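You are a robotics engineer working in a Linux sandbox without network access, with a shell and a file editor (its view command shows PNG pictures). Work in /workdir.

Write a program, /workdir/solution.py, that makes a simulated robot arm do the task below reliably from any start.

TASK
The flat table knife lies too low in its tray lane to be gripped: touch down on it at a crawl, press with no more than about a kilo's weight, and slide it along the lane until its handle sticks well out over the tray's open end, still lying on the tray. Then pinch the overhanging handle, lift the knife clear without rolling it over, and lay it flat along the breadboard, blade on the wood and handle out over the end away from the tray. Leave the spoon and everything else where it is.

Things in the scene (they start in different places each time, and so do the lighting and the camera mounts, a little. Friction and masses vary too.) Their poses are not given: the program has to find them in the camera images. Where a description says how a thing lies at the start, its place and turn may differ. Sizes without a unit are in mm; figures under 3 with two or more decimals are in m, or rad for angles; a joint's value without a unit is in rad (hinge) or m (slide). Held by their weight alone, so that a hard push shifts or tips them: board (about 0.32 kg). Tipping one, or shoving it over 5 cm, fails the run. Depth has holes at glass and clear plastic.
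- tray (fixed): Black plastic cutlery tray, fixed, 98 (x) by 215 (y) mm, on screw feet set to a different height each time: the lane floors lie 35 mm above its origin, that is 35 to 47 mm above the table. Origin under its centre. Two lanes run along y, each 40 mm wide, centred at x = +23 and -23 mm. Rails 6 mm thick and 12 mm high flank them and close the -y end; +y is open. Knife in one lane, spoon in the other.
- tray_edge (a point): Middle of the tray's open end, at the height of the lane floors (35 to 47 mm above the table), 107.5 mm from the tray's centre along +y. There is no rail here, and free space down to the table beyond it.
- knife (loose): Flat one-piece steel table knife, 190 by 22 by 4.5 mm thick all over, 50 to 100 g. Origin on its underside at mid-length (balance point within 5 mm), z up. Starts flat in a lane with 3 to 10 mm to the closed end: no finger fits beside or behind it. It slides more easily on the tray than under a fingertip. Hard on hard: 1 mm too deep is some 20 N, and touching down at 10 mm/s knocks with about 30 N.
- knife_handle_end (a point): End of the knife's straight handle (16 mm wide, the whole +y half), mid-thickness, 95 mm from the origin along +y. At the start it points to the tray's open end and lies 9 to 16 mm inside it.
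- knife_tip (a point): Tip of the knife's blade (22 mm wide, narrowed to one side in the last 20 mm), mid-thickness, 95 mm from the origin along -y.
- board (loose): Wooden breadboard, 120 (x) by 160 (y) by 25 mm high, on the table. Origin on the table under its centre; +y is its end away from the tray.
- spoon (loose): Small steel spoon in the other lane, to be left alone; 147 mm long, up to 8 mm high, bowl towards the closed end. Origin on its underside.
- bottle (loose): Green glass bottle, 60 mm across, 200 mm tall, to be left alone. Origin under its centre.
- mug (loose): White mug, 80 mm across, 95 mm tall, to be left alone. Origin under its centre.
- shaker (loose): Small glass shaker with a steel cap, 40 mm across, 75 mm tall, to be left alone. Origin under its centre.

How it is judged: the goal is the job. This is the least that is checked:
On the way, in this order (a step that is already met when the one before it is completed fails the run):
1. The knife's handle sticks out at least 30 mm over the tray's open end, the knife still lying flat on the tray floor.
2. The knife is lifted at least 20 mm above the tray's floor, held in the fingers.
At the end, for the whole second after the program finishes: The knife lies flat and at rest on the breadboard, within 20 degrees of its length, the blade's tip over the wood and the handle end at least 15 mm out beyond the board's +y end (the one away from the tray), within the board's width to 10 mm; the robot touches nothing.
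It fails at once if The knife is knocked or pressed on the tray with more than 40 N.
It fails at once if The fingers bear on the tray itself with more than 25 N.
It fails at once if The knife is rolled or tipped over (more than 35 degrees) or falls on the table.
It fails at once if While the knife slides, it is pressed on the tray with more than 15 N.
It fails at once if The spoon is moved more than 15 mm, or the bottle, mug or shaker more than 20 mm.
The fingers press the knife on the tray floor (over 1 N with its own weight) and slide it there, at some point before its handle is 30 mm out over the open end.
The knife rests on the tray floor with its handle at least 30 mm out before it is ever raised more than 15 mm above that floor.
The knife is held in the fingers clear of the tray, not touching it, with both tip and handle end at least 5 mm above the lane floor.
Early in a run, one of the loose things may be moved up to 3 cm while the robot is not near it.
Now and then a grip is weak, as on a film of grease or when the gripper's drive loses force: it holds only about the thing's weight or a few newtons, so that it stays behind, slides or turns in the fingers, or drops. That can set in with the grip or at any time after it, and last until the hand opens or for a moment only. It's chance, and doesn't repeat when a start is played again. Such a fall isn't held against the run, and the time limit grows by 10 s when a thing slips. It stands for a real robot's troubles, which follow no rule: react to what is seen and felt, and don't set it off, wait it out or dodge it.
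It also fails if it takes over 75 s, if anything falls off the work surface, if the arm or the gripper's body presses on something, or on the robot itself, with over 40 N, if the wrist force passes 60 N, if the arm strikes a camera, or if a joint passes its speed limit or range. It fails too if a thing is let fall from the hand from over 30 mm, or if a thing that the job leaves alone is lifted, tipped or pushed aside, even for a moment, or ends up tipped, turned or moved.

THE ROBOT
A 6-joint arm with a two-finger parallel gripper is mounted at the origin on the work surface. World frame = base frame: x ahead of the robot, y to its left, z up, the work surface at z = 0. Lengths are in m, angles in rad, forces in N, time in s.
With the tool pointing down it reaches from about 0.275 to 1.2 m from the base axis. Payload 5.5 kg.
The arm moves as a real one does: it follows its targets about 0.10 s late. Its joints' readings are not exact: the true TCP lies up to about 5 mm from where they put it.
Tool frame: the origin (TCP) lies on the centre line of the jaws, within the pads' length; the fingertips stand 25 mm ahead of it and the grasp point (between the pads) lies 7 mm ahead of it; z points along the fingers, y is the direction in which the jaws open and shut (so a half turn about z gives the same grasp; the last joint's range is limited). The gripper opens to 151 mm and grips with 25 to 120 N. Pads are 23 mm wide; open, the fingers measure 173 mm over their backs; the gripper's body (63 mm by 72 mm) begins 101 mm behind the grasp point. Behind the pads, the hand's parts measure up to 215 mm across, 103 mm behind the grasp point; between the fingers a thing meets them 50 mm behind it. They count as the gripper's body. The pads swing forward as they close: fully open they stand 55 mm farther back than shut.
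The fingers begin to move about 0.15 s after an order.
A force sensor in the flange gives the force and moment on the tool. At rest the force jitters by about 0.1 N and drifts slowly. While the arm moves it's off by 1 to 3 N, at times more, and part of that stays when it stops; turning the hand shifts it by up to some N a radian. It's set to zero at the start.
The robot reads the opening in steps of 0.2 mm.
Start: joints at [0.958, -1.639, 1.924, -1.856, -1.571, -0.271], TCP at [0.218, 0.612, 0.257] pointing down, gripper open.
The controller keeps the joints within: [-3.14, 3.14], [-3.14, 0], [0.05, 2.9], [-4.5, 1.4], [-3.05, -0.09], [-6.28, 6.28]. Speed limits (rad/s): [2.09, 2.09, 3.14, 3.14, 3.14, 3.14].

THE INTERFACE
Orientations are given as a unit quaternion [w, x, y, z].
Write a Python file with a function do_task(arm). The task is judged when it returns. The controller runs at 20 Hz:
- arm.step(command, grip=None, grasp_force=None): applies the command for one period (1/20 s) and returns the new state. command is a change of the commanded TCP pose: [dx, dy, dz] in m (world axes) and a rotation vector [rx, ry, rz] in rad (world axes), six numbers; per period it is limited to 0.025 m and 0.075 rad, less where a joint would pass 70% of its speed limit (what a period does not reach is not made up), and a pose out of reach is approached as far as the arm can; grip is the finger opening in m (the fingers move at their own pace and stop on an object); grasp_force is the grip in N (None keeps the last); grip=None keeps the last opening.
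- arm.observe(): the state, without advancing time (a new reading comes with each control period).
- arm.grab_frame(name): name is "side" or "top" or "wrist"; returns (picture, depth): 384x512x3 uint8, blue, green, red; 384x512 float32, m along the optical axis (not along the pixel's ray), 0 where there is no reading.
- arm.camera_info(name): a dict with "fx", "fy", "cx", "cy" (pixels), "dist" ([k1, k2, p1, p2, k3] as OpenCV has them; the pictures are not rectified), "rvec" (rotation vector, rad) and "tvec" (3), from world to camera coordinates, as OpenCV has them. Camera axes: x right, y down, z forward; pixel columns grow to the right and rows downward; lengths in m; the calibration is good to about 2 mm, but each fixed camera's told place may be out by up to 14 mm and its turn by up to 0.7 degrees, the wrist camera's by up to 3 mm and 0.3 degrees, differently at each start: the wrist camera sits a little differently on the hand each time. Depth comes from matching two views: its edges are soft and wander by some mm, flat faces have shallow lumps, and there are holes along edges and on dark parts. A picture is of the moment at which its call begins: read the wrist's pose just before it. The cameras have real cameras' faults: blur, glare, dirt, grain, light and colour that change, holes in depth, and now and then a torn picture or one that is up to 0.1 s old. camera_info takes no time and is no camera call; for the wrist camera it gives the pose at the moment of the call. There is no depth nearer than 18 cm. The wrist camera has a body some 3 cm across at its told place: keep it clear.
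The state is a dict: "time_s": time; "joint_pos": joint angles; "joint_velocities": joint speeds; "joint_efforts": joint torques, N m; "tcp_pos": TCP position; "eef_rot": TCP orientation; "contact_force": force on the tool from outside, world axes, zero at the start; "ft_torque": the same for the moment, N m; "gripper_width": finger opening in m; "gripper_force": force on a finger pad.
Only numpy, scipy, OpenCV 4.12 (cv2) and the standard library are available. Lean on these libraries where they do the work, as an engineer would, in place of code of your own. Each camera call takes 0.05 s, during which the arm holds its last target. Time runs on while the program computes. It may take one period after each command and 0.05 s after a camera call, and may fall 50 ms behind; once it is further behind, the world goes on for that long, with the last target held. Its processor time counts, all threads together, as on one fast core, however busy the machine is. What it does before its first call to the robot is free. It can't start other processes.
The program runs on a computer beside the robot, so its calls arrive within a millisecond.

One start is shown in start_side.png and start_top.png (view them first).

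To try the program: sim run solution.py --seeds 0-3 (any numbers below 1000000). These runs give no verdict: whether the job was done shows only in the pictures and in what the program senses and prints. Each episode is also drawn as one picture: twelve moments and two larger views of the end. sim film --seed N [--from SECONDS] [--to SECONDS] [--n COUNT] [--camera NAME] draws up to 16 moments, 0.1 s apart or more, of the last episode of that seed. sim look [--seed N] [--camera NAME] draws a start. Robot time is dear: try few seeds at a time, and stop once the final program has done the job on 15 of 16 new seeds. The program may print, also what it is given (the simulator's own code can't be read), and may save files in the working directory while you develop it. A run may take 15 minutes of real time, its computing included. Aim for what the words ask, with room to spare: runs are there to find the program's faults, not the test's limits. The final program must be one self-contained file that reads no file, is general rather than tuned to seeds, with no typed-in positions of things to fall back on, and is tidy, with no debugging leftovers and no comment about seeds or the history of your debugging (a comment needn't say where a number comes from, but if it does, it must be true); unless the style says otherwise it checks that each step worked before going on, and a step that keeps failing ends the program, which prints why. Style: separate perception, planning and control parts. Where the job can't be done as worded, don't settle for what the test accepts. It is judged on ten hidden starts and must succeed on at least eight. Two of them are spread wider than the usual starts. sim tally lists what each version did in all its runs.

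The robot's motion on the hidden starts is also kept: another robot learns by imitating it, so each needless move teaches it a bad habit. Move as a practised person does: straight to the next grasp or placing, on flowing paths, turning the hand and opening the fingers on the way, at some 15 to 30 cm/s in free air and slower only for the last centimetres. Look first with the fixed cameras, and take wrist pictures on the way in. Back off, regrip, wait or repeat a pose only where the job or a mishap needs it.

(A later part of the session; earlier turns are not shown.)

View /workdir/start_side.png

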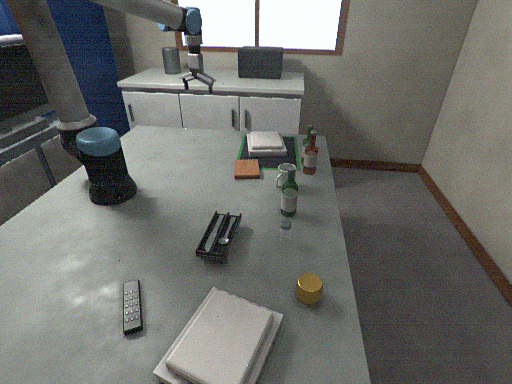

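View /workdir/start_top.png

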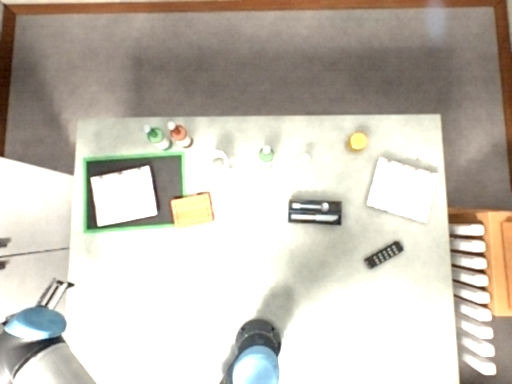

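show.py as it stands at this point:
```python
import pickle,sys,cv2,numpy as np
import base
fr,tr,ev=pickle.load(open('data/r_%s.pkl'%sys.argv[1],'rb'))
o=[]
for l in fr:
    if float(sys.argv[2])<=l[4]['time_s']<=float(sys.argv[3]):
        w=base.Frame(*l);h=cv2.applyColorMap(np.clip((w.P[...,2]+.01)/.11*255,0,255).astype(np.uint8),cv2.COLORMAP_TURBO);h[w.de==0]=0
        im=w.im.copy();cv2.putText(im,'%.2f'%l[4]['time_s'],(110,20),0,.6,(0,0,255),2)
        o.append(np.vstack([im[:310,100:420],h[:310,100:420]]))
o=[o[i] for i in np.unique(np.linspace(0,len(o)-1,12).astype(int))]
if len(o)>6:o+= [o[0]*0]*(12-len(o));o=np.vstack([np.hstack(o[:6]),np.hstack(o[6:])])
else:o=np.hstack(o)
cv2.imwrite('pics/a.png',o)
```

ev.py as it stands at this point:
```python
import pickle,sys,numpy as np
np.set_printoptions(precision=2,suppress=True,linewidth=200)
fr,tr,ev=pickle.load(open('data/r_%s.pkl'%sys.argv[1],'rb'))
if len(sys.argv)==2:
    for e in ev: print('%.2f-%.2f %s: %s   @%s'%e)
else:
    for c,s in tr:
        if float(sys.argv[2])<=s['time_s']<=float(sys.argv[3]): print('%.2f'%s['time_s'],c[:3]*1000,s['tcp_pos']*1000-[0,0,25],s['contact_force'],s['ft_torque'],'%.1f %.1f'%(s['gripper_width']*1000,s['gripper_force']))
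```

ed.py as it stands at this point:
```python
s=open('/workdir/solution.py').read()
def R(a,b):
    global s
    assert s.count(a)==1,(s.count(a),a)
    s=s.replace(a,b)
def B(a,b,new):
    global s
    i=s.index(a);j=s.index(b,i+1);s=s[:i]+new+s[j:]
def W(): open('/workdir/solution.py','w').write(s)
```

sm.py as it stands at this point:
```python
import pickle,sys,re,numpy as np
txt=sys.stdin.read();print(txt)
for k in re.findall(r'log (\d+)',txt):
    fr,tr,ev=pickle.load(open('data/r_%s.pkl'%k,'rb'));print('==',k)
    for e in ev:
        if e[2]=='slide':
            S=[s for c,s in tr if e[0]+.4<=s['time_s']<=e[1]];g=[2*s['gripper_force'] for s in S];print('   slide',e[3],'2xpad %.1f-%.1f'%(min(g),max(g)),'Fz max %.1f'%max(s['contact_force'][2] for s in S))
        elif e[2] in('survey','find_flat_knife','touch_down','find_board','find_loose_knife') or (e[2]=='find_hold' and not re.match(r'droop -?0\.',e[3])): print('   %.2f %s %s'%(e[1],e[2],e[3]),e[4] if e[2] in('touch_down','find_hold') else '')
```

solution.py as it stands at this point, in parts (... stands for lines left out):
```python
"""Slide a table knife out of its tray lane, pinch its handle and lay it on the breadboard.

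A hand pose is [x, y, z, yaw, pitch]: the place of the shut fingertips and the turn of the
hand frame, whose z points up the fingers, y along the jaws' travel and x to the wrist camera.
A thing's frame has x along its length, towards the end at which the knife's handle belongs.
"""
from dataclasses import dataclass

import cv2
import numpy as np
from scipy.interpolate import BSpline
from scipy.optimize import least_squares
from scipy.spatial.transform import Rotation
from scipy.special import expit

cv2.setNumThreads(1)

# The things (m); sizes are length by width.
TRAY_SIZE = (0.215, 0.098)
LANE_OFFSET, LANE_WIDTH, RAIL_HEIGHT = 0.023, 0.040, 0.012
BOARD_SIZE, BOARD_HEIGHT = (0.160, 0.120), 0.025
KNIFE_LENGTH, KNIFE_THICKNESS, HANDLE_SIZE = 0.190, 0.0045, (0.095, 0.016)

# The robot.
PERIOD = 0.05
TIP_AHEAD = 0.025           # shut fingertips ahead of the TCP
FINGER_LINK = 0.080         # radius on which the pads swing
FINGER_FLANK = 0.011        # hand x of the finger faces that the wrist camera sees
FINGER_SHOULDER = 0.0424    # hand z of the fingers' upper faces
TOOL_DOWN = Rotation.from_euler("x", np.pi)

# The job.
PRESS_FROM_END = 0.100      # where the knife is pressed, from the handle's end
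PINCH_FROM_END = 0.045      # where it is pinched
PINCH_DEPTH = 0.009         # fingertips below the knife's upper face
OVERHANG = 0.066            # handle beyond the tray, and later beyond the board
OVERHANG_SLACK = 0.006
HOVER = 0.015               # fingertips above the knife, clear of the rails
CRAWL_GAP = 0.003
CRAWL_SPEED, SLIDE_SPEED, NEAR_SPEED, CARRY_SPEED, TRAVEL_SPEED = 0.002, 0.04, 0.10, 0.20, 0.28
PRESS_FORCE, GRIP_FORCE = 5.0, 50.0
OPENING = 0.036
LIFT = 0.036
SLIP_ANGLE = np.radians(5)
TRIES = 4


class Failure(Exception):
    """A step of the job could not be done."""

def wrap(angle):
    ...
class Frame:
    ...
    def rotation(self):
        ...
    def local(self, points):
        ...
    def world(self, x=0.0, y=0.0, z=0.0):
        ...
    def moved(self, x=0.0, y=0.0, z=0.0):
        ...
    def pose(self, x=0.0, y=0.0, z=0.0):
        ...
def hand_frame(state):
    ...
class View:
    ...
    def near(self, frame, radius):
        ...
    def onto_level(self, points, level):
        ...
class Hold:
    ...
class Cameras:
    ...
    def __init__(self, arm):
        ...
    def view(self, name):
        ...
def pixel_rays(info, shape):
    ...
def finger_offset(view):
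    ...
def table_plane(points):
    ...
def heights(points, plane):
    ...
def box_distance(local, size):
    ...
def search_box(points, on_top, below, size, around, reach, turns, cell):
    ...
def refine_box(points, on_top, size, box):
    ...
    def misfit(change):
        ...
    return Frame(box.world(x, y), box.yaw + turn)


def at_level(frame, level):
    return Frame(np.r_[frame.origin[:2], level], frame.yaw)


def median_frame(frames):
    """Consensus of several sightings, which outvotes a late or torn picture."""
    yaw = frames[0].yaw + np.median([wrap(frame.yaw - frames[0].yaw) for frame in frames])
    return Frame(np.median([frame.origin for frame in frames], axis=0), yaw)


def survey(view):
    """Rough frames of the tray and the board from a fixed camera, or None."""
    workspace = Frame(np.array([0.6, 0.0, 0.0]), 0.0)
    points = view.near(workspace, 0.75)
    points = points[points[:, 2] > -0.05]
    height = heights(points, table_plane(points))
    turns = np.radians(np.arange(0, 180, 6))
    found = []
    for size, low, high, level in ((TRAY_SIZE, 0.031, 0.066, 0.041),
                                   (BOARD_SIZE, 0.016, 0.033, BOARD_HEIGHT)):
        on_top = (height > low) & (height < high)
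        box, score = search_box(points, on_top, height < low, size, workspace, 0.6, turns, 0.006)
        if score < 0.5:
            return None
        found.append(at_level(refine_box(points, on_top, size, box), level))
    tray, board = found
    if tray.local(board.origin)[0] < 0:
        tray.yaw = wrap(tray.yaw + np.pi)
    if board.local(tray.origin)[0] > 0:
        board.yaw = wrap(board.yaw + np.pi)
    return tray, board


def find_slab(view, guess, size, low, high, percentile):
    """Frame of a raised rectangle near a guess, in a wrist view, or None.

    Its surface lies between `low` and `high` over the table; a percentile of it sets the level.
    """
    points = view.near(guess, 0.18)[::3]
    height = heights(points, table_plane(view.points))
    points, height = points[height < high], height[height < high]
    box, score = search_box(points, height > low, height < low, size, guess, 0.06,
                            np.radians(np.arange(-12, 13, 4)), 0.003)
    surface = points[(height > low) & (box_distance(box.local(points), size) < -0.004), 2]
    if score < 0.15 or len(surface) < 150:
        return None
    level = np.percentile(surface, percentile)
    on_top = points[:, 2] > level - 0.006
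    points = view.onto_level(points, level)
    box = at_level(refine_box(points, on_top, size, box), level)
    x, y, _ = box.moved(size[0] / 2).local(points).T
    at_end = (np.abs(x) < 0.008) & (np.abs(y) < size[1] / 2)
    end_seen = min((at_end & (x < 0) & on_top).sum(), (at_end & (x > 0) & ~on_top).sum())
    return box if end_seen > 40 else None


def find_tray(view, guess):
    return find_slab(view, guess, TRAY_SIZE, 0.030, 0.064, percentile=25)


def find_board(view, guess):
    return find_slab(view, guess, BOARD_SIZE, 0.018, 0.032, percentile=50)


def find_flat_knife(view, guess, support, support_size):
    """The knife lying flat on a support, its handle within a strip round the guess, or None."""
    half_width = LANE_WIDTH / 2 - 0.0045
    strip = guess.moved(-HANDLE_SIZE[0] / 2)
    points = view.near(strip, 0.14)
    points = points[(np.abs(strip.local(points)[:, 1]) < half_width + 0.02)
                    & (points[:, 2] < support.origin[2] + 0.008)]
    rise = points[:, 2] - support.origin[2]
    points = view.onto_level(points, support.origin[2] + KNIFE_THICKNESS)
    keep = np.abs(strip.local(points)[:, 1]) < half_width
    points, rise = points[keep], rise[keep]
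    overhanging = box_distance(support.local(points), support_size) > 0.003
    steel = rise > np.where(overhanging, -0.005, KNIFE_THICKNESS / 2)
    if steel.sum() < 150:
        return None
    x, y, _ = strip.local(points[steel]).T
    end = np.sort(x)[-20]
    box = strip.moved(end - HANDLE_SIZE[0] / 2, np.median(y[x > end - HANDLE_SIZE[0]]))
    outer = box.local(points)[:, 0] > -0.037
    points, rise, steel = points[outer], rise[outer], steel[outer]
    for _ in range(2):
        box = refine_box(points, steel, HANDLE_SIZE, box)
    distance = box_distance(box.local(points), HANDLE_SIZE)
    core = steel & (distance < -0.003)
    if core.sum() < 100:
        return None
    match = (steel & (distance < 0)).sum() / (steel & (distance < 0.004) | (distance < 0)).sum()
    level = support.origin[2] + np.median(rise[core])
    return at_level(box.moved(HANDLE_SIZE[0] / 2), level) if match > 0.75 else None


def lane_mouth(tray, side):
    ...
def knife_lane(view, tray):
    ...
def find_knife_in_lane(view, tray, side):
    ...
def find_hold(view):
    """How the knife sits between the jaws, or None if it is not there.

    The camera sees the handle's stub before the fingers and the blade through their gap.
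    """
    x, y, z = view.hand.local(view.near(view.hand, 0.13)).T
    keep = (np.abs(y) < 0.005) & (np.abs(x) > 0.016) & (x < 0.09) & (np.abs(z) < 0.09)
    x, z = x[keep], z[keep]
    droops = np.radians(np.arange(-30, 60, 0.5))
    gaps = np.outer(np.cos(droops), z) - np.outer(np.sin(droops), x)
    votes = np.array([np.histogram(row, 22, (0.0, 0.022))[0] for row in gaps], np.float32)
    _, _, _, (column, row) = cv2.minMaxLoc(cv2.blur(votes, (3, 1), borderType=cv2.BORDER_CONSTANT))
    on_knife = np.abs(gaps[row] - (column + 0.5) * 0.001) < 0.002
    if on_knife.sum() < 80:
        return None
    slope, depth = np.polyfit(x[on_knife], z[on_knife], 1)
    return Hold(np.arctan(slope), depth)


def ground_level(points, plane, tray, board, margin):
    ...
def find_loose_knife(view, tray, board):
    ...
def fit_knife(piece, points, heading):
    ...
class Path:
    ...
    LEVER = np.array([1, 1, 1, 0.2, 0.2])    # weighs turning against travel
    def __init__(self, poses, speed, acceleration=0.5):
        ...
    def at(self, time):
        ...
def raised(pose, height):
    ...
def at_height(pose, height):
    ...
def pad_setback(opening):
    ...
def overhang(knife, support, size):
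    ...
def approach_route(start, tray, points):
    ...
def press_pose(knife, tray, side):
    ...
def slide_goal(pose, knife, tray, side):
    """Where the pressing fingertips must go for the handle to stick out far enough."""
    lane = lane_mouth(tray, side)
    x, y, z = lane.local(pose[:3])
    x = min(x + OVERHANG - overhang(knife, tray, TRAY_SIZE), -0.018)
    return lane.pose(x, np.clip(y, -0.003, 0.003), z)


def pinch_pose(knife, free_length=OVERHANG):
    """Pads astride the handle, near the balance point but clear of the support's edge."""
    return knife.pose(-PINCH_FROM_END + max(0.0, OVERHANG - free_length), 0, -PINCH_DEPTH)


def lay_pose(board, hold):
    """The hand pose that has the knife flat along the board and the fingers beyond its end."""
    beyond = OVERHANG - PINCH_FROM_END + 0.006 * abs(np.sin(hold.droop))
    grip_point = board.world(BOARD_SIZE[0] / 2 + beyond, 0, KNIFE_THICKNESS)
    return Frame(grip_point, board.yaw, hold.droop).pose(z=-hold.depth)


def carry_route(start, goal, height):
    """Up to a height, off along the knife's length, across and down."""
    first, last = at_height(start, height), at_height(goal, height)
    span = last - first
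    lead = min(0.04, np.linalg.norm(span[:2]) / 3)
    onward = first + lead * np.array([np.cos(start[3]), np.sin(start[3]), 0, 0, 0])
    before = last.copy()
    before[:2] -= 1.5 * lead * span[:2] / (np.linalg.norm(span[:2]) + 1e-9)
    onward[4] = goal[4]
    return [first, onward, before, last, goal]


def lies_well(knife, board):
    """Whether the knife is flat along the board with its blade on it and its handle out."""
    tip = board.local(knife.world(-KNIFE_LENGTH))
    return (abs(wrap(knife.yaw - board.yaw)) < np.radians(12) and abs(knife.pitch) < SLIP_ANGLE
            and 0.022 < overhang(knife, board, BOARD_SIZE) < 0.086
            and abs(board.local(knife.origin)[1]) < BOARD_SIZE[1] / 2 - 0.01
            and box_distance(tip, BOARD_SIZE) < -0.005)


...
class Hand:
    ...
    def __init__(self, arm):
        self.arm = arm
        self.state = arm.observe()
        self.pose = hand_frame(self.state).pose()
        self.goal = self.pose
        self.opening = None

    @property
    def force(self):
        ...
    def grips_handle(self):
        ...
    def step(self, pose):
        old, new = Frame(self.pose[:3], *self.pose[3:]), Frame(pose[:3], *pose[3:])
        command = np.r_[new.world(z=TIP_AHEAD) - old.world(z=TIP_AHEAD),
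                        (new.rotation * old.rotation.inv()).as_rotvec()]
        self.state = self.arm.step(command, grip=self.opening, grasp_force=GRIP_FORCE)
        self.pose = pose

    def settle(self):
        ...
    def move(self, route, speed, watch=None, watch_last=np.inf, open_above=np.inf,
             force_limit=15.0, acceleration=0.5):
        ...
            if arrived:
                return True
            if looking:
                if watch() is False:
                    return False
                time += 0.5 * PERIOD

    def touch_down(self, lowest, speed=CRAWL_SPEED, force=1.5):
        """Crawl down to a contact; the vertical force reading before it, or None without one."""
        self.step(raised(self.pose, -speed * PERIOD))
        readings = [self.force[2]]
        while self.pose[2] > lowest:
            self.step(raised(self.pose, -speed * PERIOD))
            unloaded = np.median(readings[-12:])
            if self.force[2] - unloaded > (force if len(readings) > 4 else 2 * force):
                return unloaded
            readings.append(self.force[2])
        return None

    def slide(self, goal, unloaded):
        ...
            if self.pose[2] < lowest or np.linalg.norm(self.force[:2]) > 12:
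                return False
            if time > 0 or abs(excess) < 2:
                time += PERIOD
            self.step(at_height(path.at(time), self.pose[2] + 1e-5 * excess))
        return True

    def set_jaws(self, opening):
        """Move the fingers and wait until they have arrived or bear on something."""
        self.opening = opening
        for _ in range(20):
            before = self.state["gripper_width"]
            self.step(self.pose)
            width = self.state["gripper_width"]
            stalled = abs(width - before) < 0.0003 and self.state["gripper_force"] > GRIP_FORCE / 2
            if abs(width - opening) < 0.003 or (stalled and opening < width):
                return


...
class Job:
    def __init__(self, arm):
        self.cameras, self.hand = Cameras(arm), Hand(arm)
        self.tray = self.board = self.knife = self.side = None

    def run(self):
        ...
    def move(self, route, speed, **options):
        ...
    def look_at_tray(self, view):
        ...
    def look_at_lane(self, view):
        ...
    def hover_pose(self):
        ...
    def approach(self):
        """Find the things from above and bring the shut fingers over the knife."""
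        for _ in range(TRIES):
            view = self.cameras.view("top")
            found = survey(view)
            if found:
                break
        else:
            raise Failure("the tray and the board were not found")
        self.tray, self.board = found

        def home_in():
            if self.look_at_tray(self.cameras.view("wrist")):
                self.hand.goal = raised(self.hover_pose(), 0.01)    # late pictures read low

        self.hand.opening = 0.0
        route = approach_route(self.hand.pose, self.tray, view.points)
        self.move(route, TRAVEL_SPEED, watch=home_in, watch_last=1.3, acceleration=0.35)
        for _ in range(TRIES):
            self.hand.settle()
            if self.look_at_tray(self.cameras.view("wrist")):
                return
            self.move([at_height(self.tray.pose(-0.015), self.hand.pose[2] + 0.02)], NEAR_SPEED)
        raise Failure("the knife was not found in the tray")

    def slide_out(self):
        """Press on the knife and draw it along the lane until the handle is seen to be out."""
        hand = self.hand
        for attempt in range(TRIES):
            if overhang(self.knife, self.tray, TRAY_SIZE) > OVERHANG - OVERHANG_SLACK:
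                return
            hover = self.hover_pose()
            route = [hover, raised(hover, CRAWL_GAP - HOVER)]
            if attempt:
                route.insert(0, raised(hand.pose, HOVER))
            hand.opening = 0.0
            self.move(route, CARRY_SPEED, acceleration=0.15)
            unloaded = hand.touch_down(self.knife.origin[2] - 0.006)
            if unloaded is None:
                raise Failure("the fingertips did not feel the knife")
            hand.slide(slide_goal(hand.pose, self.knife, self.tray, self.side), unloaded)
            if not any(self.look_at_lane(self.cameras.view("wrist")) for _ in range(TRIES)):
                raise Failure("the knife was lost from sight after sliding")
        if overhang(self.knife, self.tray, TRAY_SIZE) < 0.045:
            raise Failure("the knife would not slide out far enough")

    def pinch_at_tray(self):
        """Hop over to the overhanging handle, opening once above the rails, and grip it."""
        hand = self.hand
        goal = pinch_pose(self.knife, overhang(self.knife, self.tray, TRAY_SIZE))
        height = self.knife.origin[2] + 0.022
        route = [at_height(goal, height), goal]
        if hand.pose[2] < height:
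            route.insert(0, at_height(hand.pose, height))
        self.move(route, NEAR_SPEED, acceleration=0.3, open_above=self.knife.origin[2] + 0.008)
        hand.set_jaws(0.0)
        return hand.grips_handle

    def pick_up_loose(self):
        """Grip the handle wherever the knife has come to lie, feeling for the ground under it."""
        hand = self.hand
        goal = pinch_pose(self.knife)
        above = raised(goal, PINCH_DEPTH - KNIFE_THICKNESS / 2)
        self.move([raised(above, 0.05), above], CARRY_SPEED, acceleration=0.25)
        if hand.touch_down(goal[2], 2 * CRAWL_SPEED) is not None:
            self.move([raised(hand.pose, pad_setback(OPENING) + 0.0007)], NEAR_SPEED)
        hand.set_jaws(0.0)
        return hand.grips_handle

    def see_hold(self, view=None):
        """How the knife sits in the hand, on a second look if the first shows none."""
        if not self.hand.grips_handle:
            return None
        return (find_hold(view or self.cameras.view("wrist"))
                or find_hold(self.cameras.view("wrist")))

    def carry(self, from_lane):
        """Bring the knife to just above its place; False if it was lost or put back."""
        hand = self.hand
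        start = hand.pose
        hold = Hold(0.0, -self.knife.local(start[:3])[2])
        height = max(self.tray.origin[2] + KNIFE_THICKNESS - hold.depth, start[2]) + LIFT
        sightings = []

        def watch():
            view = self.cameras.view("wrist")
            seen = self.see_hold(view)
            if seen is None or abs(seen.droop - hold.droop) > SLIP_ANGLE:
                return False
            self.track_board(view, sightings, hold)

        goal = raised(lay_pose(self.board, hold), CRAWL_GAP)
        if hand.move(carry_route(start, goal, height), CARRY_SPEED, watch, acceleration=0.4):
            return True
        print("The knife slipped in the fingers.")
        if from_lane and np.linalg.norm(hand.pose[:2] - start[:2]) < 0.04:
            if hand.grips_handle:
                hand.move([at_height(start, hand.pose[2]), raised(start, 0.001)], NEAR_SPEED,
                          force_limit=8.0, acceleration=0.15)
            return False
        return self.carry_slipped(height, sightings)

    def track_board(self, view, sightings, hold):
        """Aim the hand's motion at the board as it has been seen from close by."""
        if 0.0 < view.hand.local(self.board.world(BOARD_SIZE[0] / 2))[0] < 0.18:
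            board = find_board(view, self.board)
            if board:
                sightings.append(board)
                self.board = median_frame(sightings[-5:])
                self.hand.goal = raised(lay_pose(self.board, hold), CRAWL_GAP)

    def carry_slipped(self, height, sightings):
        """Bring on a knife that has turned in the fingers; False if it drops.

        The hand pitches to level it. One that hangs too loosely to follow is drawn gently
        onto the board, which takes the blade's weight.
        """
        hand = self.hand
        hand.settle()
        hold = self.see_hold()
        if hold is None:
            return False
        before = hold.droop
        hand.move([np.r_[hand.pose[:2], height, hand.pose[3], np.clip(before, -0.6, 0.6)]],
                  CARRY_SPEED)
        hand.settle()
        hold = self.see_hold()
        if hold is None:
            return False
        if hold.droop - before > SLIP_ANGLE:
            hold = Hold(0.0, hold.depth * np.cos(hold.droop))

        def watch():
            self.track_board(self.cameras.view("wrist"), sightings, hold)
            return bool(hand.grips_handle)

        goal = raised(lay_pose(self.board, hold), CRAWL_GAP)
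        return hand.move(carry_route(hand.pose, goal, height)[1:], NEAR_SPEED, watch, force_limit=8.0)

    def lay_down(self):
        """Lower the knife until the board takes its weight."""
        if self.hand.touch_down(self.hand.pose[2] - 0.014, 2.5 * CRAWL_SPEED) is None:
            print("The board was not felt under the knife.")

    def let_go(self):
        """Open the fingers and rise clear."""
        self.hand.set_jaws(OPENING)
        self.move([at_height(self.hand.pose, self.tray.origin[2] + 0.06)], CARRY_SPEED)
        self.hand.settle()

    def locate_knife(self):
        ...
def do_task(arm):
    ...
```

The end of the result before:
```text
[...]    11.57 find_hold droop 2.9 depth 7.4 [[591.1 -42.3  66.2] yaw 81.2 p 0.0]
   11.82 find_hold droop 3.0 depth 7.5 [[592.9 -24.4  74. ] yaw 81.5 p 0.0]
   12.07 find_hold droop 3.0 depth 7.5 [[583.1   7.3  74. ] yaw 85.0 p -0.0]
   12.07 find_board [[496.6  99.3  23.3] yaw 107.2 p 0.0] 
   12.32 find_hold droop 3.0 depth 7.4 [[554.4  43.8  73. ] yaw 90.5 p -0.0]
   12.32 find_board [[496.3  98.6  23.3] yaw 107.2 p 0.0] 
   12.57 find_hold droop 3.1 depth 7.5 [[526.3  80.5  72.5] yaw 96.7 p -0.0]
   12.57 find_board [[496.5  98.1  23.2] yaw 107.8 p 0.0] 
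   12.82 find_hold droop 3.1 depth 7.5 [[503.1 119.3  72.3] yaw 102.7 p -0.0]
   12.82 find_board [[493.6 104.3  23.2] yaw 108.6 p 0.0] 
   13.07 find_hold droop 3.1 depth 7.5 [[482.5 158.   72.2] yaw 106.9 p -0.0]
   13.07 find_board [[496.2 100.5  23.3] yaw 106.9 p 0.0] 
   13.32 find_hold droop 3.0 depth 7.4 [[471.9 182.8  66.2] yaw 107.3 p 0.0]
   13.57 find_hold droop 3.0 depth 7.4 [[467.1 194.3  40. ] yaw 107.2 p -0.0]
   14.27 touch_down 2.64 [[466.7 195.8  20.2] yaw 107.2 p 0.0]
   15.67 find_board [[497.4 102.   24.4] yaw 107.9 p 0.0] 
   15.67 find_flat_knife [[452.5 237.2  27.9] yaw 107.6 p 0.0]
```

```bash
cd /workdir; python3 show.py 92897 13.1 20; python3 ev.py 92897 11.9 12.4; python3 ev.py 92897 14.4 15.2;  python3 ev.py 56271 11.2 11.7
```

View /workdir/pics/a.png

```text
11.93 [-1.59  9.6  -0.  ] [626.81  -1.96  75.44] [ 0.06 -1.03  0.94] [ 0.07 -0.01  0.01] 11.5 51.3
11.98 [-2.46 14.38  0.  ] [625.18   8.18  75.43] [ 1.92 -2.84  0.06] [-0.28 -0.07  0.01] 11.5 51.3
12.08 [-2.53 14.36 -0.  ] [621.89  27.18  75.4 ] [ 1.54 -3.08 -1.  ] [-0.37 -0.04  0.  ] 11.5 51.4
12.13 [-1.72  9.56  0.  ] [620.46  36.    75.44] [ 1.88 -1.41 -0.78] [-0.14 -0.22  0.  ] 11.5 51.2
12.18 [-1.74  9.55  0.  ] [618.73  45.98  75.47] [ 0.85  0.19 -0.81] [ 0.2  -0.1   0.01] 10.9 52.6
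12.23 [-2.65 14.32  0.  ] [616.87  56.08  75.42] [ 0.98 -2.   -2.23] [-0.25 -0.07 -0.  ] 10.9 53.1
12.33 [-2.69 14.31  0.  ] [613.31  74.98  75.4 ] [ 0.93 -2.61  0.03] [-0.37 -0.05 -0.  ] 10.9 53.1
12.38 [-1.81  9.53  0.  ] [611.77  83.77  75.44] [ 1.23 -3.42  1.11] [-0.07 -0.04  0.  ] 10.9 53.1
14.43 [-0.02  0.15 -4.65] [566.63 405.08  39.21] [ 2.27 -1.9  -0.39] [ 0.07 -0.02 -0.  ] 10.9 53.1
14.48 [-0.01  0.07 -5.12] [566.36 405.51  33.37] [ 1.75 -1.74  0.77] [0.05 0.   0.01] 10.9 53.1
14.58 [ 0.01 -0.04 -2.88] [566.19 405.77  25.18] [ 1.23 -0.58  2.86] [-0.15 -0.07  0.01] 10.9 53.4
14.63 [ 0.01 -0.04 -0.67] [566.42 405.89  23.06] [1.28 0.06 3.6 ] [-0.23 -0.05 -0.03] 10.9 53.5
14.68 [ 0.01 -0.07 -0.02] [566.5  405.88  21.49] [1.04 0.22 3.11] [-0.25 -0.04 -0.02] 10.9 53.6
14.73 [ 0.    0.   -0.25] [566.67 405.87  20.85] [-1.17 -1.61 14.07] [-0.9   0.92 -0.12] 10.9 54.9
14.78 [ 0.    0.   -0.25] [567.06 405.95  20.86] [-0.74 -2.11 13.91] [-0.89  0.76 -0.14] 10.9 54.9
14.83 [ 0.    0.   -0.25] [567.26 406.01  20.79] [-1.11 -2.22 16.21] [-0.98  0.84 -0.13] 10.9 55.2
14.88 [ 0.    0.   -0.25] [567.43 406.07  20.72] [-1.03 -2.02 17.38] [-1.04  0.89 -0.12] 10.9 55.4
14.93 [0. 0. 0.] [567.53 406.11  20.62] [-2.1  -2.54 19.29] [-1.21  1.24 -0.15] 10.9 55.6
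14.98 [0. 0. 0.] [567.55 406.13  20.55] [-2.34 -2.92 20.11] [-1.29  1.4  -0.15] 10.9 55.8
15.03 [0. 0. 0.] [567.56 406.13  20.53] [-2.72 -2.8  20.4 ] [-1.34  1.47 -0.16] 10.9 55.8
15.08 [0. 0. 0.] [567.26 406.07  20.16] [ 1.4  -1.35 -0.39] [-0.05 -0.03  0.01] 17.3 0.0
15.13 [0. 0. 0.] [566.68 405.88  19.51] [ 1.97 -1.02 -0.36] [-0.06 -0.    0.  ] 25.1 0.0
15.18 [0. 0. 0.] [566.51 405.81  19.28] [ 1.51 -1.37  0.08] [-0.04 -0.03 -0.  ] 33.1 0.0
11.22 [0.01 0.07 2.5 ] [590.07 -48.94  38.92] [-0.78 -0.01 -1.41] [ 0.03 -0.    0.  ] 11.3 51.2
11.27 [0.06 0.37 5.61] [589.85 -48.81  40.52] [-0.67 -0.17 -1.61] [-0.03  0.01  0.01] 15.1 11.2
11.37 [0.18 1.19 7.78] [590.07 -48.51  46.56] [-0.18  0.04 -3.05] [-0.13 -0.05  0.01] 15.1 11.1
11.42 [0.26 1.69 5.81] [589.86 -47.81  50.56] [-0.8  -0.38 -2.85] [-0.02  0.09  0.01] 10.7 55.8
11.47 [0.35 2.25 4.66] [590.11 -46.67  55.99] [-0.15  0.07 -1.47] [-0.02  0.03 -0.  ] 10.7 55.8
11.52 [0.64 4.14 4.75] [590.6  -44.93  61.41] [-0.95 -0.87 -1.46] [-0.13  0.01  0.  ] 10.7 55.8
11.62 [0.8  5.15 2.61] [591.67 -40.27  69.37] [ 0.04 -1.56 -0.38] [-0.16 -0.01  0.  ] 10.7 55.8
11.67 [0.63 4.09 0.63] [592.   -37.29  71.44] [-0.95 -0.48 -0.88] [-0.05  0.06  0.01] 10.7 55.8
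```

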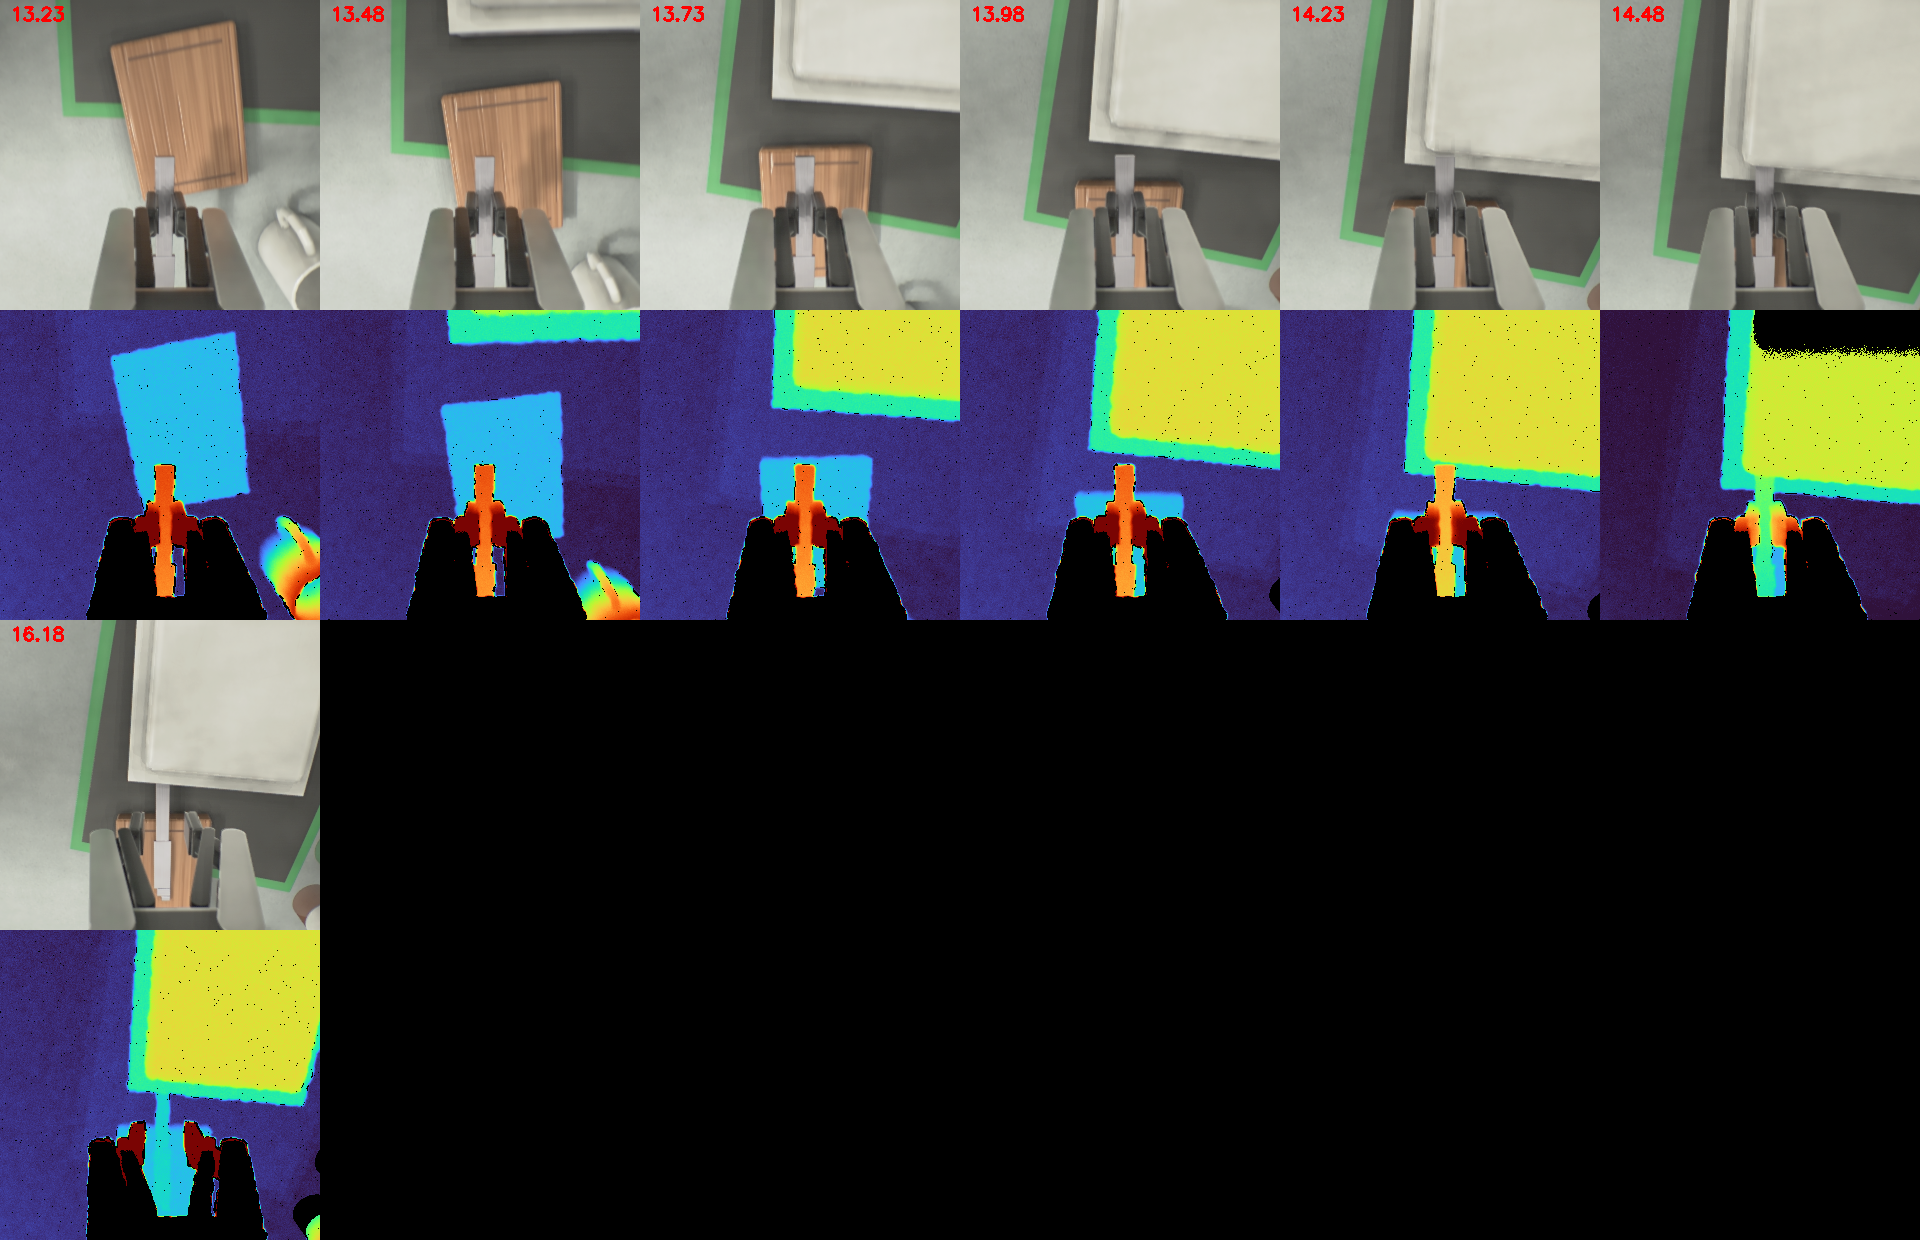

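```bash
cd /workdir; python3 - <<'E'
from ed import *
R("from scipy.optimize","from scipy.ndimage import binary_opening\nfrom scipy.optimize")
R("FINGER_LINK =","PAD_WIDTH = 0.023\nFINGER_LINK =")
R("PINCH_DEPTH = 0.009         # fingertips below the knife's upper face\n","DEEP_PINCH, SHALLOW_PINCH = 0.018, 0.008    # fingertips below the knife's upper face\n")
R("OVERHANG_SLACK = 0.006\n","OVERHANG_SLACK = 0.006\nLEAST_OVERHANG = 0.030      # beyond the board, where something stands near its end\n")
R("SLIP_ANGLE = np.radians(5)","SLIP_ANGLE = np.radians(7)  # a smaller turn in the fingers is levelled out on the move")
R("OPENING = 0.036","OPENING = 0.032")
B("    x, y, _ = box.moved(size[0] / 2)","def find_tray",'''    x, y, _ = np.abs(box.local(points)).T
    x -= size[0] / 2
    at_end = (np.abs(x) < 0.008) & (y < size[1] / 2)
    end_seen = min((at_end & (x < 0) & on_top).sum(), (at_end & (x > 0) & ~on_top).sum())
    return box if end_seen > 40 else None


''')
R('''def find_flat_knife(''','''def room_beyond(points, board, margin):
    """Free length beyond the board's far end; a margin leaves out the board's own soft edge."""
    x, y, z = board.moved(BOARD_SIZE[0] / 2).local(points).T
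    blocking = np.sort(x[(x > margin) & (np.abs(y) < 0.03) & (z > -0.008)])
    return blocking[10] if len(blocking) > 20 else np.inf


def ahead_of_hand(view):
    """The points of a wrist view that lie past the fingers and the handle in them."""
    points = view.near(view.hand.moved(0.11), 0.1)[::2]
    return points[view.hand.local(view.onto_level(points, view.hand.origin[2]))[:, 0] > 0.06]


def find_flat_knife(''')
B("    if steel.sum() < 150:","    points, rise, steel = points[outer]",'''    x, y, _ = strip.local(points).T
    stations = np.arange(-0.08, 0.15, 0.003)
    share = np.histogram(x[steel], stations)[0] / np.maximum(np.histogram(x, stations)[0], 1)
    bar = np.flatnonzero(binary_opening((share > 0.2) & (share < 0.9), np.ones(6)))
    if not len(bar):
        return None
    end = stations[bar[-1] + 1]
    outer = (x > end - 0.085) & (x < end + 0.005)
    box = strip.moved(end - HANDLE_SIZE[0] / 2, np.median(y[steel & outer]))
''')
R("view.near(strip, 0.14)","view.near(strip, 0.15)")
B("def median_frame","def survey",'''def board_consensus(sightings):
    """One frame from sightings made on the way along the board.

    A late picture shows it too far ahead, so the rearmost of those that roughly agree counts.
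    """
    yaw = sightings[0].yaw + np.median([wrap(seen.yaw - sightings[0].yaw) for seen in sightings])
    origins = np.array([seen.origin for seen in sightings])
    middle = Frame(np.median(origins, axis=0), yaw)
    along = middle.local(origins)[:, 0]
    return middle.moved(along[along > -0.02].min(initial=0.0))


''')
R('''"""Rough frames of the tray and the board from a fixed camera, or None."""''','''"""Rough frames of the tray and the board, and the room beyond the board; or None."""''')
R("    return tray, board\n","    return tray, board, room_beyond(np.c_[points[:, :2], height], board, 0.015)\n")
R("np.histogram(row, 22, (0.0, 0.022))","np.histogram(row, 28, (0.0, 0.028))")
B("def pinch_pose","def carry_route",'''def pinch_pose(knife, tray, board, room):
    """Pads astride the overhanging handle, near the balance point but clear of the tray.

    The pinch is shallow if the board lies under it, or will when the knife is laid down.
    """
    from_end = PINCH_FROM_END - max(0.0, OVERHANG - overhang(knife, tray, TRAY_SIZE))
    depth = DEEP_PINCH if room > OVERHANG else SHALLOW_PINCH
    over_board = board.local(knife.world(-from_end))
    if box_distance(over_board, BOARD_SIZE) < 0.04:
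        depth = min(depth, over_board[2] - 0.005)
    return knife.pose(-from_end, 0, -depth)


def lay_pose(board, room, hold):
    """The hand pose that has the knife level, just above its place along the board.

    Given room, the fingers come down beyond the board's end; if not, they stop above the wood.
    """
    sin, cos = abs(np.sin(hold.droop)), np.cos(hold.droop)
    pad_reach = hold.depth * sin + PAD_WIDTH / 2 * cos
    pad_drop = hold.depth * cos + PAD_WIDTH / 2 * sin
    beyond = min(max(OVERHANG - PINCH_FROM_END, pad_reach + 0.006),
                 max(room - 0.008, LEAST_OVERHANG) - PINCH_FROM_END)
    level = KNIFE_THICKNESS if beyond > pad_reach + 0.005 else max(KNIFE_THICKNESS, pad_drop)
    grip_point = board.world(BOARD_SIZE[0] / 2 + beyond, 0, level + CRAWL_GAP)
    return Frame(grip_point, board.yaw, hold.droop).pose(z=-hold.depth)


''')
R("0.022 < overhang","0.018 < overhang")
R("abs(knife.pitch) < SLIP_ANGLE","abs(knife.pitch) < 0.05")
R("CRAWL_GAP = 0.003","CRAWL_GAP = 0.003           # the last stretch before a contact")
B("    def touch_down","    def slide",'''    def touch_down(self, lowest, speed=CRAWL_SPEED):
        """Crawl down to a contact; the vertical force reading before it, or None without one."""
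        on_way_in = np.median(self.lifts)
        readings = [self.force[2]]
        while self.pose[2] > lowest:
            if self.force[2] - on_way_in > PRESS_FORCE:
                return on_way_in
            self.step(raised(self.pose, -speed * PERIOD))
            unloaded = np.median(readings[-12:])
            if self.force[2] - unloaded > (1.5 if len(readings) > 4 else 3.0):
                return unloaded
            readings.append(self.force[2])
        return None

''')
R("from dataclasses","from collections import deque\nfrom dataclasses")
R("        self.opening = None\n","        self.opening = None\n        self.lifts = deque(maxlen=20)    # the last second's vertical force readings\n")
R("        self.pose = pose\n","        self.pose = pose\n        self.lifts.append(self.force[2])\n")
B("    def set_jaws","# ------",'''    def open(self):
        self.opening = OPENING
        for _ in range(20):
            if self.state["gripper_width"] > OPENING - 0.008:
                return
            self.step(self.pose)
        raise Failure("the fingers would not open")

    def grip(self):
        """Close on the handle, afresh if the grip feels weak; False if there is no firm grip."""
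        for attempt in range(2):
            if attempt:
                self.open()
            self.opening = 0.0
            for count in range(20):
                before = self.state["gripper_width"]
                self.step(self.pose)
                if count > 4 and abs(self.state["gripper_width"] - before) < 0.0005:
                    break
            if self.state["gripper_force"] > GRIP_FORCE / 2 or not self.grips_handle:
                return self.grips_handle
        return False


''')
R("        self.tray = self.board = self.knife = self.side = None\n","""        self.tray = self.board = self.knife = None
        self.side = None    # of the knife's lane
        self.room = None    # beyond the board's far end
        self.hold = None
        self.sightings = []
""")
R("        self.tray, self.board = found\n","        self.tray, self.board, self.room = found\n        surveyed = self.tray.origin\n")
R('''            if self.look_at_tray(self.cameras.view("wrist")):
                return
''','''            if self.look_at_tray(self.cameras.view("wrist")):
                self.board.origin[:2] += (self.tray.origin - surveyed)[:2]
                return
''')
R('''            if not any(self.look_at_lane(self.cameras.view("wrist")) for _ in range(TRIES)):
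                raise Failure("the knife was lost from sight after sliding")
''','''            self.look_after_slide()
''')
R('''    def pinch_at_tray''','''    def look_after_slide(self):
        """See where the knife has got to, and the board if it lies near enough to matter."""
        for _ in range(TRIES):
            view = self.cameras.view("wrist")
            if self.look_at_lane(view):
                if box_distance(self.board.local(self.knife.origin), BOARD_SIZE) < 0.03:
                    self.board = find_board(view, self.board) or self.board
                return
        raise Failure("the knife was lost from sight after sliding")

    def pinch_at_tray''')
R("pinch_pose(self.knife, overhang(self.knife, self.tray, TRAY_SIZE))","pinch_pose(self.knife, self.tray, self.board, self.room)")
R('''        self.move(route, NEAR_SPEED, acceleration=0.3, open_above=self.knife.origin[2] + 0.008)
        hand.set_jaws(0.0)
        return hand.grips_handle''','''        self.move(route, CARRY_SPEED, acceleration=0.3, open_above=self.knife.origin[2] + 0.008)
        return hand.grip()''')
B("    def pick_up_loose","    def lay_down",'''    def pick_up_loose(self):
        """Grip the handle wherever the knife has come to lie, feeling for the ground under it."""
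        hand = self.hand
        astride = self.knife.pose(-PINCH_FROM_END, 0, -0.002)
        self.move([raised(astride, 0.05), astride], CARRY_SPEED, acceleration=0.25)
        if hand.touch_down(astride[2] - SHALLOW_PINCH, 2 * CRAWL_SPEED) is not None:
            self.move([raised(hand.pose, pad_setback(OPENING) + 0.0007)], NEAR_SPEED)
        return hand.grip()

    def see_hold(self, view):
        """How the knife sits in the hand, on a second look if the first shows none."""
        if not self.hand.grips_handle:
            return None
        return find_hold(view) or find_hold(self.cameras.view("wrist"))

    def track_board(self, view):
        """Update the board and the room beyond it, if this wrist view shows them well."""
        if not 0.0 < view.hand.local(self.board.world(BOARD_SIZE[0] / 2))[0] < 0.22:
            return
        board = find_board(view, self.board)
        if board:
            room = room_beyond(ahead_of_hand(view), board, 0.01)
            self.room = min(self.room, room) if self.sightings else room
            self.sightings.append(board)
            self.board = board_consensus(self.sightings)

    def carry(self, from_lane):
        """Bring the knife to just above its place; False if it was lost or put back."""
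        hand = self.hand
        start = hand.pose
        self.hold = Hold(0.0, -self.knife.local(start[:3])[2])
        self.sightings = []
        height = max(self.tray.origin[2] + KNIFE_THICKNESS - self.hold.depth, start[2]) + LIFT
        firm, known_droop = True, 0.0

        def watch():
            view = self.cameras.view("wrist")
            if firm:
                hold = self.see_hold(view)
                if hold is None or abs(hold.droop - known_droop) > SLIP_ANGLE:
                    return False
                self.hold = hold
            self.track_board(view)
            hand.goal = lay_pose(self.board, self.room, self.hold)
            return bool(hand.grips_handle)

        for attempt in range(TRIES):
            route = carry_route(hand.pose, lay_pose(self.board, self.room, self.hold), height)
            if hand.move(route[2:] if attempt else route, CARRY_SPEED if firm else NEAR_SPEED,
                         watch, acceleration=0.4):
                return hand.grips_handle
            print("The knife slipped in the fingers or met something.")
            if not hand.grips_handle:
                return False
            if from_lane and np.linalg.norm(hand.pose[:2] - start[:2]) < 0.04:
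                hand.move([at_height(start, hand.pose[2]), raised(start, 0.002)], NEAR_SPEED,
                          force_limit=5.0, acceleration=0.1)
                return False
            firm = self.level_knife(height)
            known_droop = self.hold.droop
            if not hand.grips_handle:
                return False
        raise Failure("the knife could not be brought over the board")

    def level_knife(self, height):
        """Pitch the hand to level a knife that has turned in it; False if it hangs loose.

        A loose knife is then drawn gently onto the board, which takes the blade's weight.
        """
        hand = self.hand
        hand.settle()
        before = self.see_hold(self.cameras.view("wrist"))
        if before is None:
            return False
        hand.move([np.r_[hand.pose[:2], height, hand.pose[3], np.clip(before.droop, -0.6, 0.6)]],
                  CARRY_SPEED)
        after = self.see_hold(self.cameras.view("wrist"))
        firm = after is not None and abs(after.droop - before.droop) < SLIP_ANGLE / 2
        self.hold = after if firm else Hold(0.0, (after or before).depth)
        return firm

''')
R("self.hand.set_jaws(OPENING)","self.hand.open()")
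W()
E
sed -i 's/set_jaws/grip open/; s/lies_well/lies_well room_beyond/' devtail.py; sed -i "s/'find_loose_knife')/'find_loose_knife','room_beyond')/" sm.py
cat solution.py devtail.py > dev.py; (sim run dev.py --seeds 4; sim run dev.py --seeds 7-10) | python3 sm.py | grep -v 'room_beyond inf'
```

```text
seed 4: ran (21.34 s, 0.09 s of it while the program computed)
  peaks (forces smoothed over 0.04 s; joint_speed as a share of its limit): {'wrist_N': 7.47, 'joint_speed': 0.31}
  printed:
    Stopped: the knife was not found again.
    log 92897
seed 4 drawn, picture: /workdir/pics/film_15_4.png
1 run
seed 7: ran (17.66 s, 0.21 s of it while the program computed)
  peaks (forces smoothed over 0.04 s; joint_speed as a share of its limit): {'wrist_N': 7.09, 'joint_speed': 0.31}
  printed:
    Done: the knife lies on the board.
    log 56271
seed 8: ran (17.18 s, 0.13 s of it while the program computed)
  peaks (forces smoothed over 0.04 s; joint_speed as a share of its limit): {'wrist_N': 5.98, 'joint_speed': 0.32}
  printed:
    Done: the knife lies on the board.
    log 344045
seed 9: ran (18.82 s, 0.12 s of it while the program computed)
  peaks (forces smoothed over 0.04 s; joint_speed as a share of its limit): {'wrist_N': 6.43, 'joint_speed': 0.31}
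  printed:
    Done: the knife lies on the board.
    log 208122
seed 10: ran (17.87 s, 0.12 s of it while the program computed)
  peaks (forces smoothed over 0.04 s; joint_speed as a share of its limit): {'wrist_N': 6.04, 'joint_speed': 0.32}
  printed:
    Done: the knife lies on the board.
    log 237421
seed 7 drawn, picture: /workdir/pics/film_19_7.png
seed 8 drawn, picture: /workdir/pics/film_19_8.png
seed 9 drawn, picture: /workdir/pics/film_19_9.png
seed 10 drawn, picture: /workdir/pics/film_19_10.png
4 run

== 92897
   0.14 room_beyond 0.03 
   0.14 survey [[ 566.1 -203.    41. ] yaw 75.2 p 0.0] [[575.  318.7  25. ] yaw 105.0 p 0.0] 0.03 
   3.19 find_flat_knife [[ 619.3 -118.7   43.6] yaw 74.8 p 0.0] 
   3.69 find_flat_knife [[ 626.2 -128.1   42.4] yaw 75.1 p 0.0] 
   3.94 find_flat_knife [[ 618.8 -119.    47.4] yaw 75.2 p 0.0] 
   4.54 find_flat_knife [[ 619.1 -118.9   48. ] yaw 75.0 p 0.0] 
   6.44 touch_down 0.40 [[ 593.1 -215.3   49.1] yaw 75.9 p 0.0]
   slide True 2xpad 3.2-5.6 Fz max 5.8
   9.04 find_flat_knife [[639.  -43.6  48. ] yaw 74.9 p 0.0] 
   12.94 find_board [[595.6 303.4  21.2] yaw 106.7 p 0.0] 
   13.19 find_board [[596.5 301.3  21.3] yaw 106.2 p 0.0] 
   13.44 find_board [[597.1 301.8  21.5] yaw 106.4 p 0.0] 
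   13.44 room_beyond 0.05 
   13.69 find_board [[597.2 302.   21.7] yaw 106.1 p 0.0] 
   13.69 room_beyond 0.05 
   13.94 find_board [[594.2 304.4  21.7] yaw 103.0 p 0.0] 
   13.94 room_beyond 0.04 
   14.19 find_board [[597.2 303.6  22. ] yaw 105.8 p 0.0] 
   14.19 room_beyond 0.05 
   14.74 touch_down -0.44 [[577.7 368.3  23.2] yaw 106.2 p -0.1]
   15.99 find_board [[597.5 302.7  22.5] yaw 106.2 p 0.0] 
   15.99 find_flat_knife [[563.2 410.3  26.2] yaw 106.6 p 0.0] 
   15.99 find_flat_knife None 
   17.54 find_board [[596.1 301.   20.9] yaw 106.3 p 0.0] 
   17.54 find_loose_knife None 
   17.54 find_flat_knife None 
   18.59 find_board [[594.8 302.5  20.8] yaw 106.4 p 0.0] 
   18.59 find_loose_knife None 
   18.59 find_flat_knife None 
   20.04 find_board [[597.3 301.4  21.3] yaw 106.5 p 0.0] 
   20.04 find_loose_knife None 
   20.04 find_flat_knife None 
== 56271
   0.15 survey [[ 551.7 -175.4   41. ] yaw 81.3 p 0.0] [[515.2 105.5  25. ] yaw 108.3 p 0.0] inf 
   3.50 find_flat_knife [[589.3 -96.9  41.2] yaw 82.7 p 0.0] 
   3.75 find_flat_knife [[586.9 -88.1  41.6] yaw 82.2 p 0.0] 
   4.00 find_flat_knife [[582.3 -81.9  46.6] yaw 82.2 p 0.0] 
   4.55 find_flat_knife [[582.5 -81.4  46.8] yaw 82.2 p 0.0] 
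   7.00 touch_down 0.74 [[ 568.9 -180.5   46.7] yaw 80.8 p 0.0]
   slide True 2xpad 3.2-6.0 Fz max 6.4
   9.65 find_flat_knife [[596.   -3.9  46.6] yaw 82.0 p 0.0] 
   11.65 find_board [[496.4 100.3  23.3] yaw 106.9 p 0.0] 
   11.90 find_board [[495.6 100.6  23.2] yaw 107.0 p 0.0] 
   12.15 find_board [[496.  100.5  23.2] yaw 106.9 p 0.0] 
   12.40 find_board [[496.2  99.3  23.3] yaw 107.6 p 0.0] 
   12.65 find_board [[496.   98.2  23.1] yaw 107.2 p 0.0] 
   12.95 find_board [[496.7  98.3  23.2] yaw 107.6 p 0.0] 
   13.20 find_board [[496.7  99.2  23.2] yaw 107.7 p 0.0] 
   13.45 find_board [[497.9 100.1  23.2] yaw 108.6 p 0.0] 
   14.95 touch_down -0.62 [[466.6 194.8   9.8] yaw 107.4 p -0.2]
   16.30 find_board [[497.  101.2  24.4] yaw 107.4 p 0.0] 
   16.30 find_flat_knife [[452.3 237.7  27.7] yaw 107.4 p 0.0] 
== 344045
   0.12 room_beyond 0.33 
   0.12 survey [[ 527.9 -171.9   41. ] yaw 99.6 p 0.0] [[423.5 103.2  25. ] yaw 80.3 p 0.0] 0.33 
   3.73 find_flat_knife [[489.5 -84.5  34.6] yaw 101.2 p 0.0] 
   4.47 find_flat_knife [[486.6 -72.9  41.2] yaw 99.4 p 0.0] 
   6.88 touch_down 0.42 [[ 502.9 -171.6   41.3] yaw 100.0 p 0.0]
   slide True 2xpad 3.2-5.7 Fz max 6.4
   9.53 find_flat_knife [[473.8   4.   41.2] yaw 99.2 p 0.0] 
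   9.53 find_board [[433.7 108.8  23.2] yaw 81.8 p 0.0] 
   12.03 find_board [[434.6 110.   23.2] yaw 82.1 p 0.0] 
   12.28 find_board [[434.8 109.3  23.1] yaw 81.4 p 0.0] 
   12.53 find_board [[435.2 107.5  23.2] yaw 82.0 p 0.0] 
   12.78 find_board [[435.9 108.   23.2] yaw 82.4 p 0.0] 
   13.03 find_board [[436.5 108.8  23.2] yaw 82.5 p 0.0] 
   14.53 touch_down -0.29 [[448.9 207.6   9.9] yaw 82.1 p -0.1]
   15.82 find_board [[436.2 110.3  24.3] yaw 82.6 p 0.0] 
   15.82 find_flat_knife [[454.3 252.3  27.3] yaw 82.7 p 0.0] 
== 208122
   0.17 room_beyond 0.12 
   0.17 survey [[ 584.  -220.6   41. ] yaw 99.6 p 0.0] [[539.3 241.9  25. ] yaw 84.3 p 0.0] 0.12 
   3.97 find_flat_knife [[ 525.3 -133.3   45.2] yaw 101.4 p 0.0] 
   4.22 find_flat_knife [[ 525.  -133.6   45.5] yaw 101.4 p 0.0] 
   4.92 find_flat_knife [[ 525.2 -132.9   45.4] yaw 101.2 p 0.0] 
   7.72 touch_down -0.01 [[ 544.7 -231.    44.7] yaw 100.4 p 0.0]
   slide True 2xpad 3.0-5.4 Fz max 6.0
   10.27 find_flat_knife [[512.5 -60.4  45.4] yaw 101.3 p 0.0] 
   13.77 find_board [[537.7 254.4  23.7] yaw 83.7 p 0.0] 
   14.02 find_board [[542.3 258.9  23.3] yaw 83.6 p 0.0] 
   14.27 find_board [[537.  238.1  23.6] yaw 84.2 p 0.0] 
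   14.52 find_board [[537.3 239.   23.6] yaw 84.3 p 0.0] 
   14.52 room_beyond 0.10 
   14.77 find_board [[537.3 240.   23.5] yaw 83.4 p 0.0] 
   14.77 room_beyond 0.10 
   16.22 touch_down -0.41 [[548.3 338.4  10.6] yaw 83.7 p 0.3]
   17.52 find_board [[538.5 240.5  24.3] yaw 84.0 p 0.0] 
   17.52 find_flat_knife [[552.7 382.9  27.6] yaw 83.3 p 0.0] 
== 237421
   0.17 room_beyond 0.22 
   0.17 survey [[ 575.7 -232.6   41. ] yaw 77.6 p 0.0] [[463.6 140.1  25. ] yaw 74.4 p 0.0] 0.22 
   3.97 find_flat_knife [[ 616.8 -152.3   40.7] yaw 79.6 p 0.0] 
   4.22 find_flat_knife [[ 617.8 -149.2   37.2] yaw 79.4 p 0.0] 
   4.77 find_flat_knife [[ 612.  -141.3   46.9] yaw 79.4 p 0.0] 
   6.92 touch_down 0.44 [[ 593.6 -239.6   47.3] yaw 77.4 p 0.0]
   slide True 2xpad 3.4-5.7 Fz max 6.3
   9.47 find_flat_knife [[629.3 -68.3  46.8] yaw 79.5 p 0.0] 
   12.47 find_board [[465.9 115.4  23.8] yaw 77.9 p 0.0] 
   12.72 find_board [[465.4 113.   23.6] yaw 78.2 p 0.0] 
   12.97 find_board [[459.4 122.4  23.3] yaw 78.3 p 0.0] 
   13.22 find_board [[465.7 113.5  23.3] yaw 78.2 p 0.0] 
   13.47 find_board [[466.4 114.1  23.2] yaw 78.5 p 0.0] 
   13.72 find_board [[465.  117.8  22.8] yaw 79.0 p 0.0] 
   15.22 touch_down -0.68 [[485.7 212.    9.5] yaw 78.3 p -0.0]
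   16.57 find_board [[465.4 115.9  23.7] yaw 77.1 p 0.0] 
   16.57 find_flat_knife [[493.7 255.   26.8] yaw 78.5 p 0.0]
```

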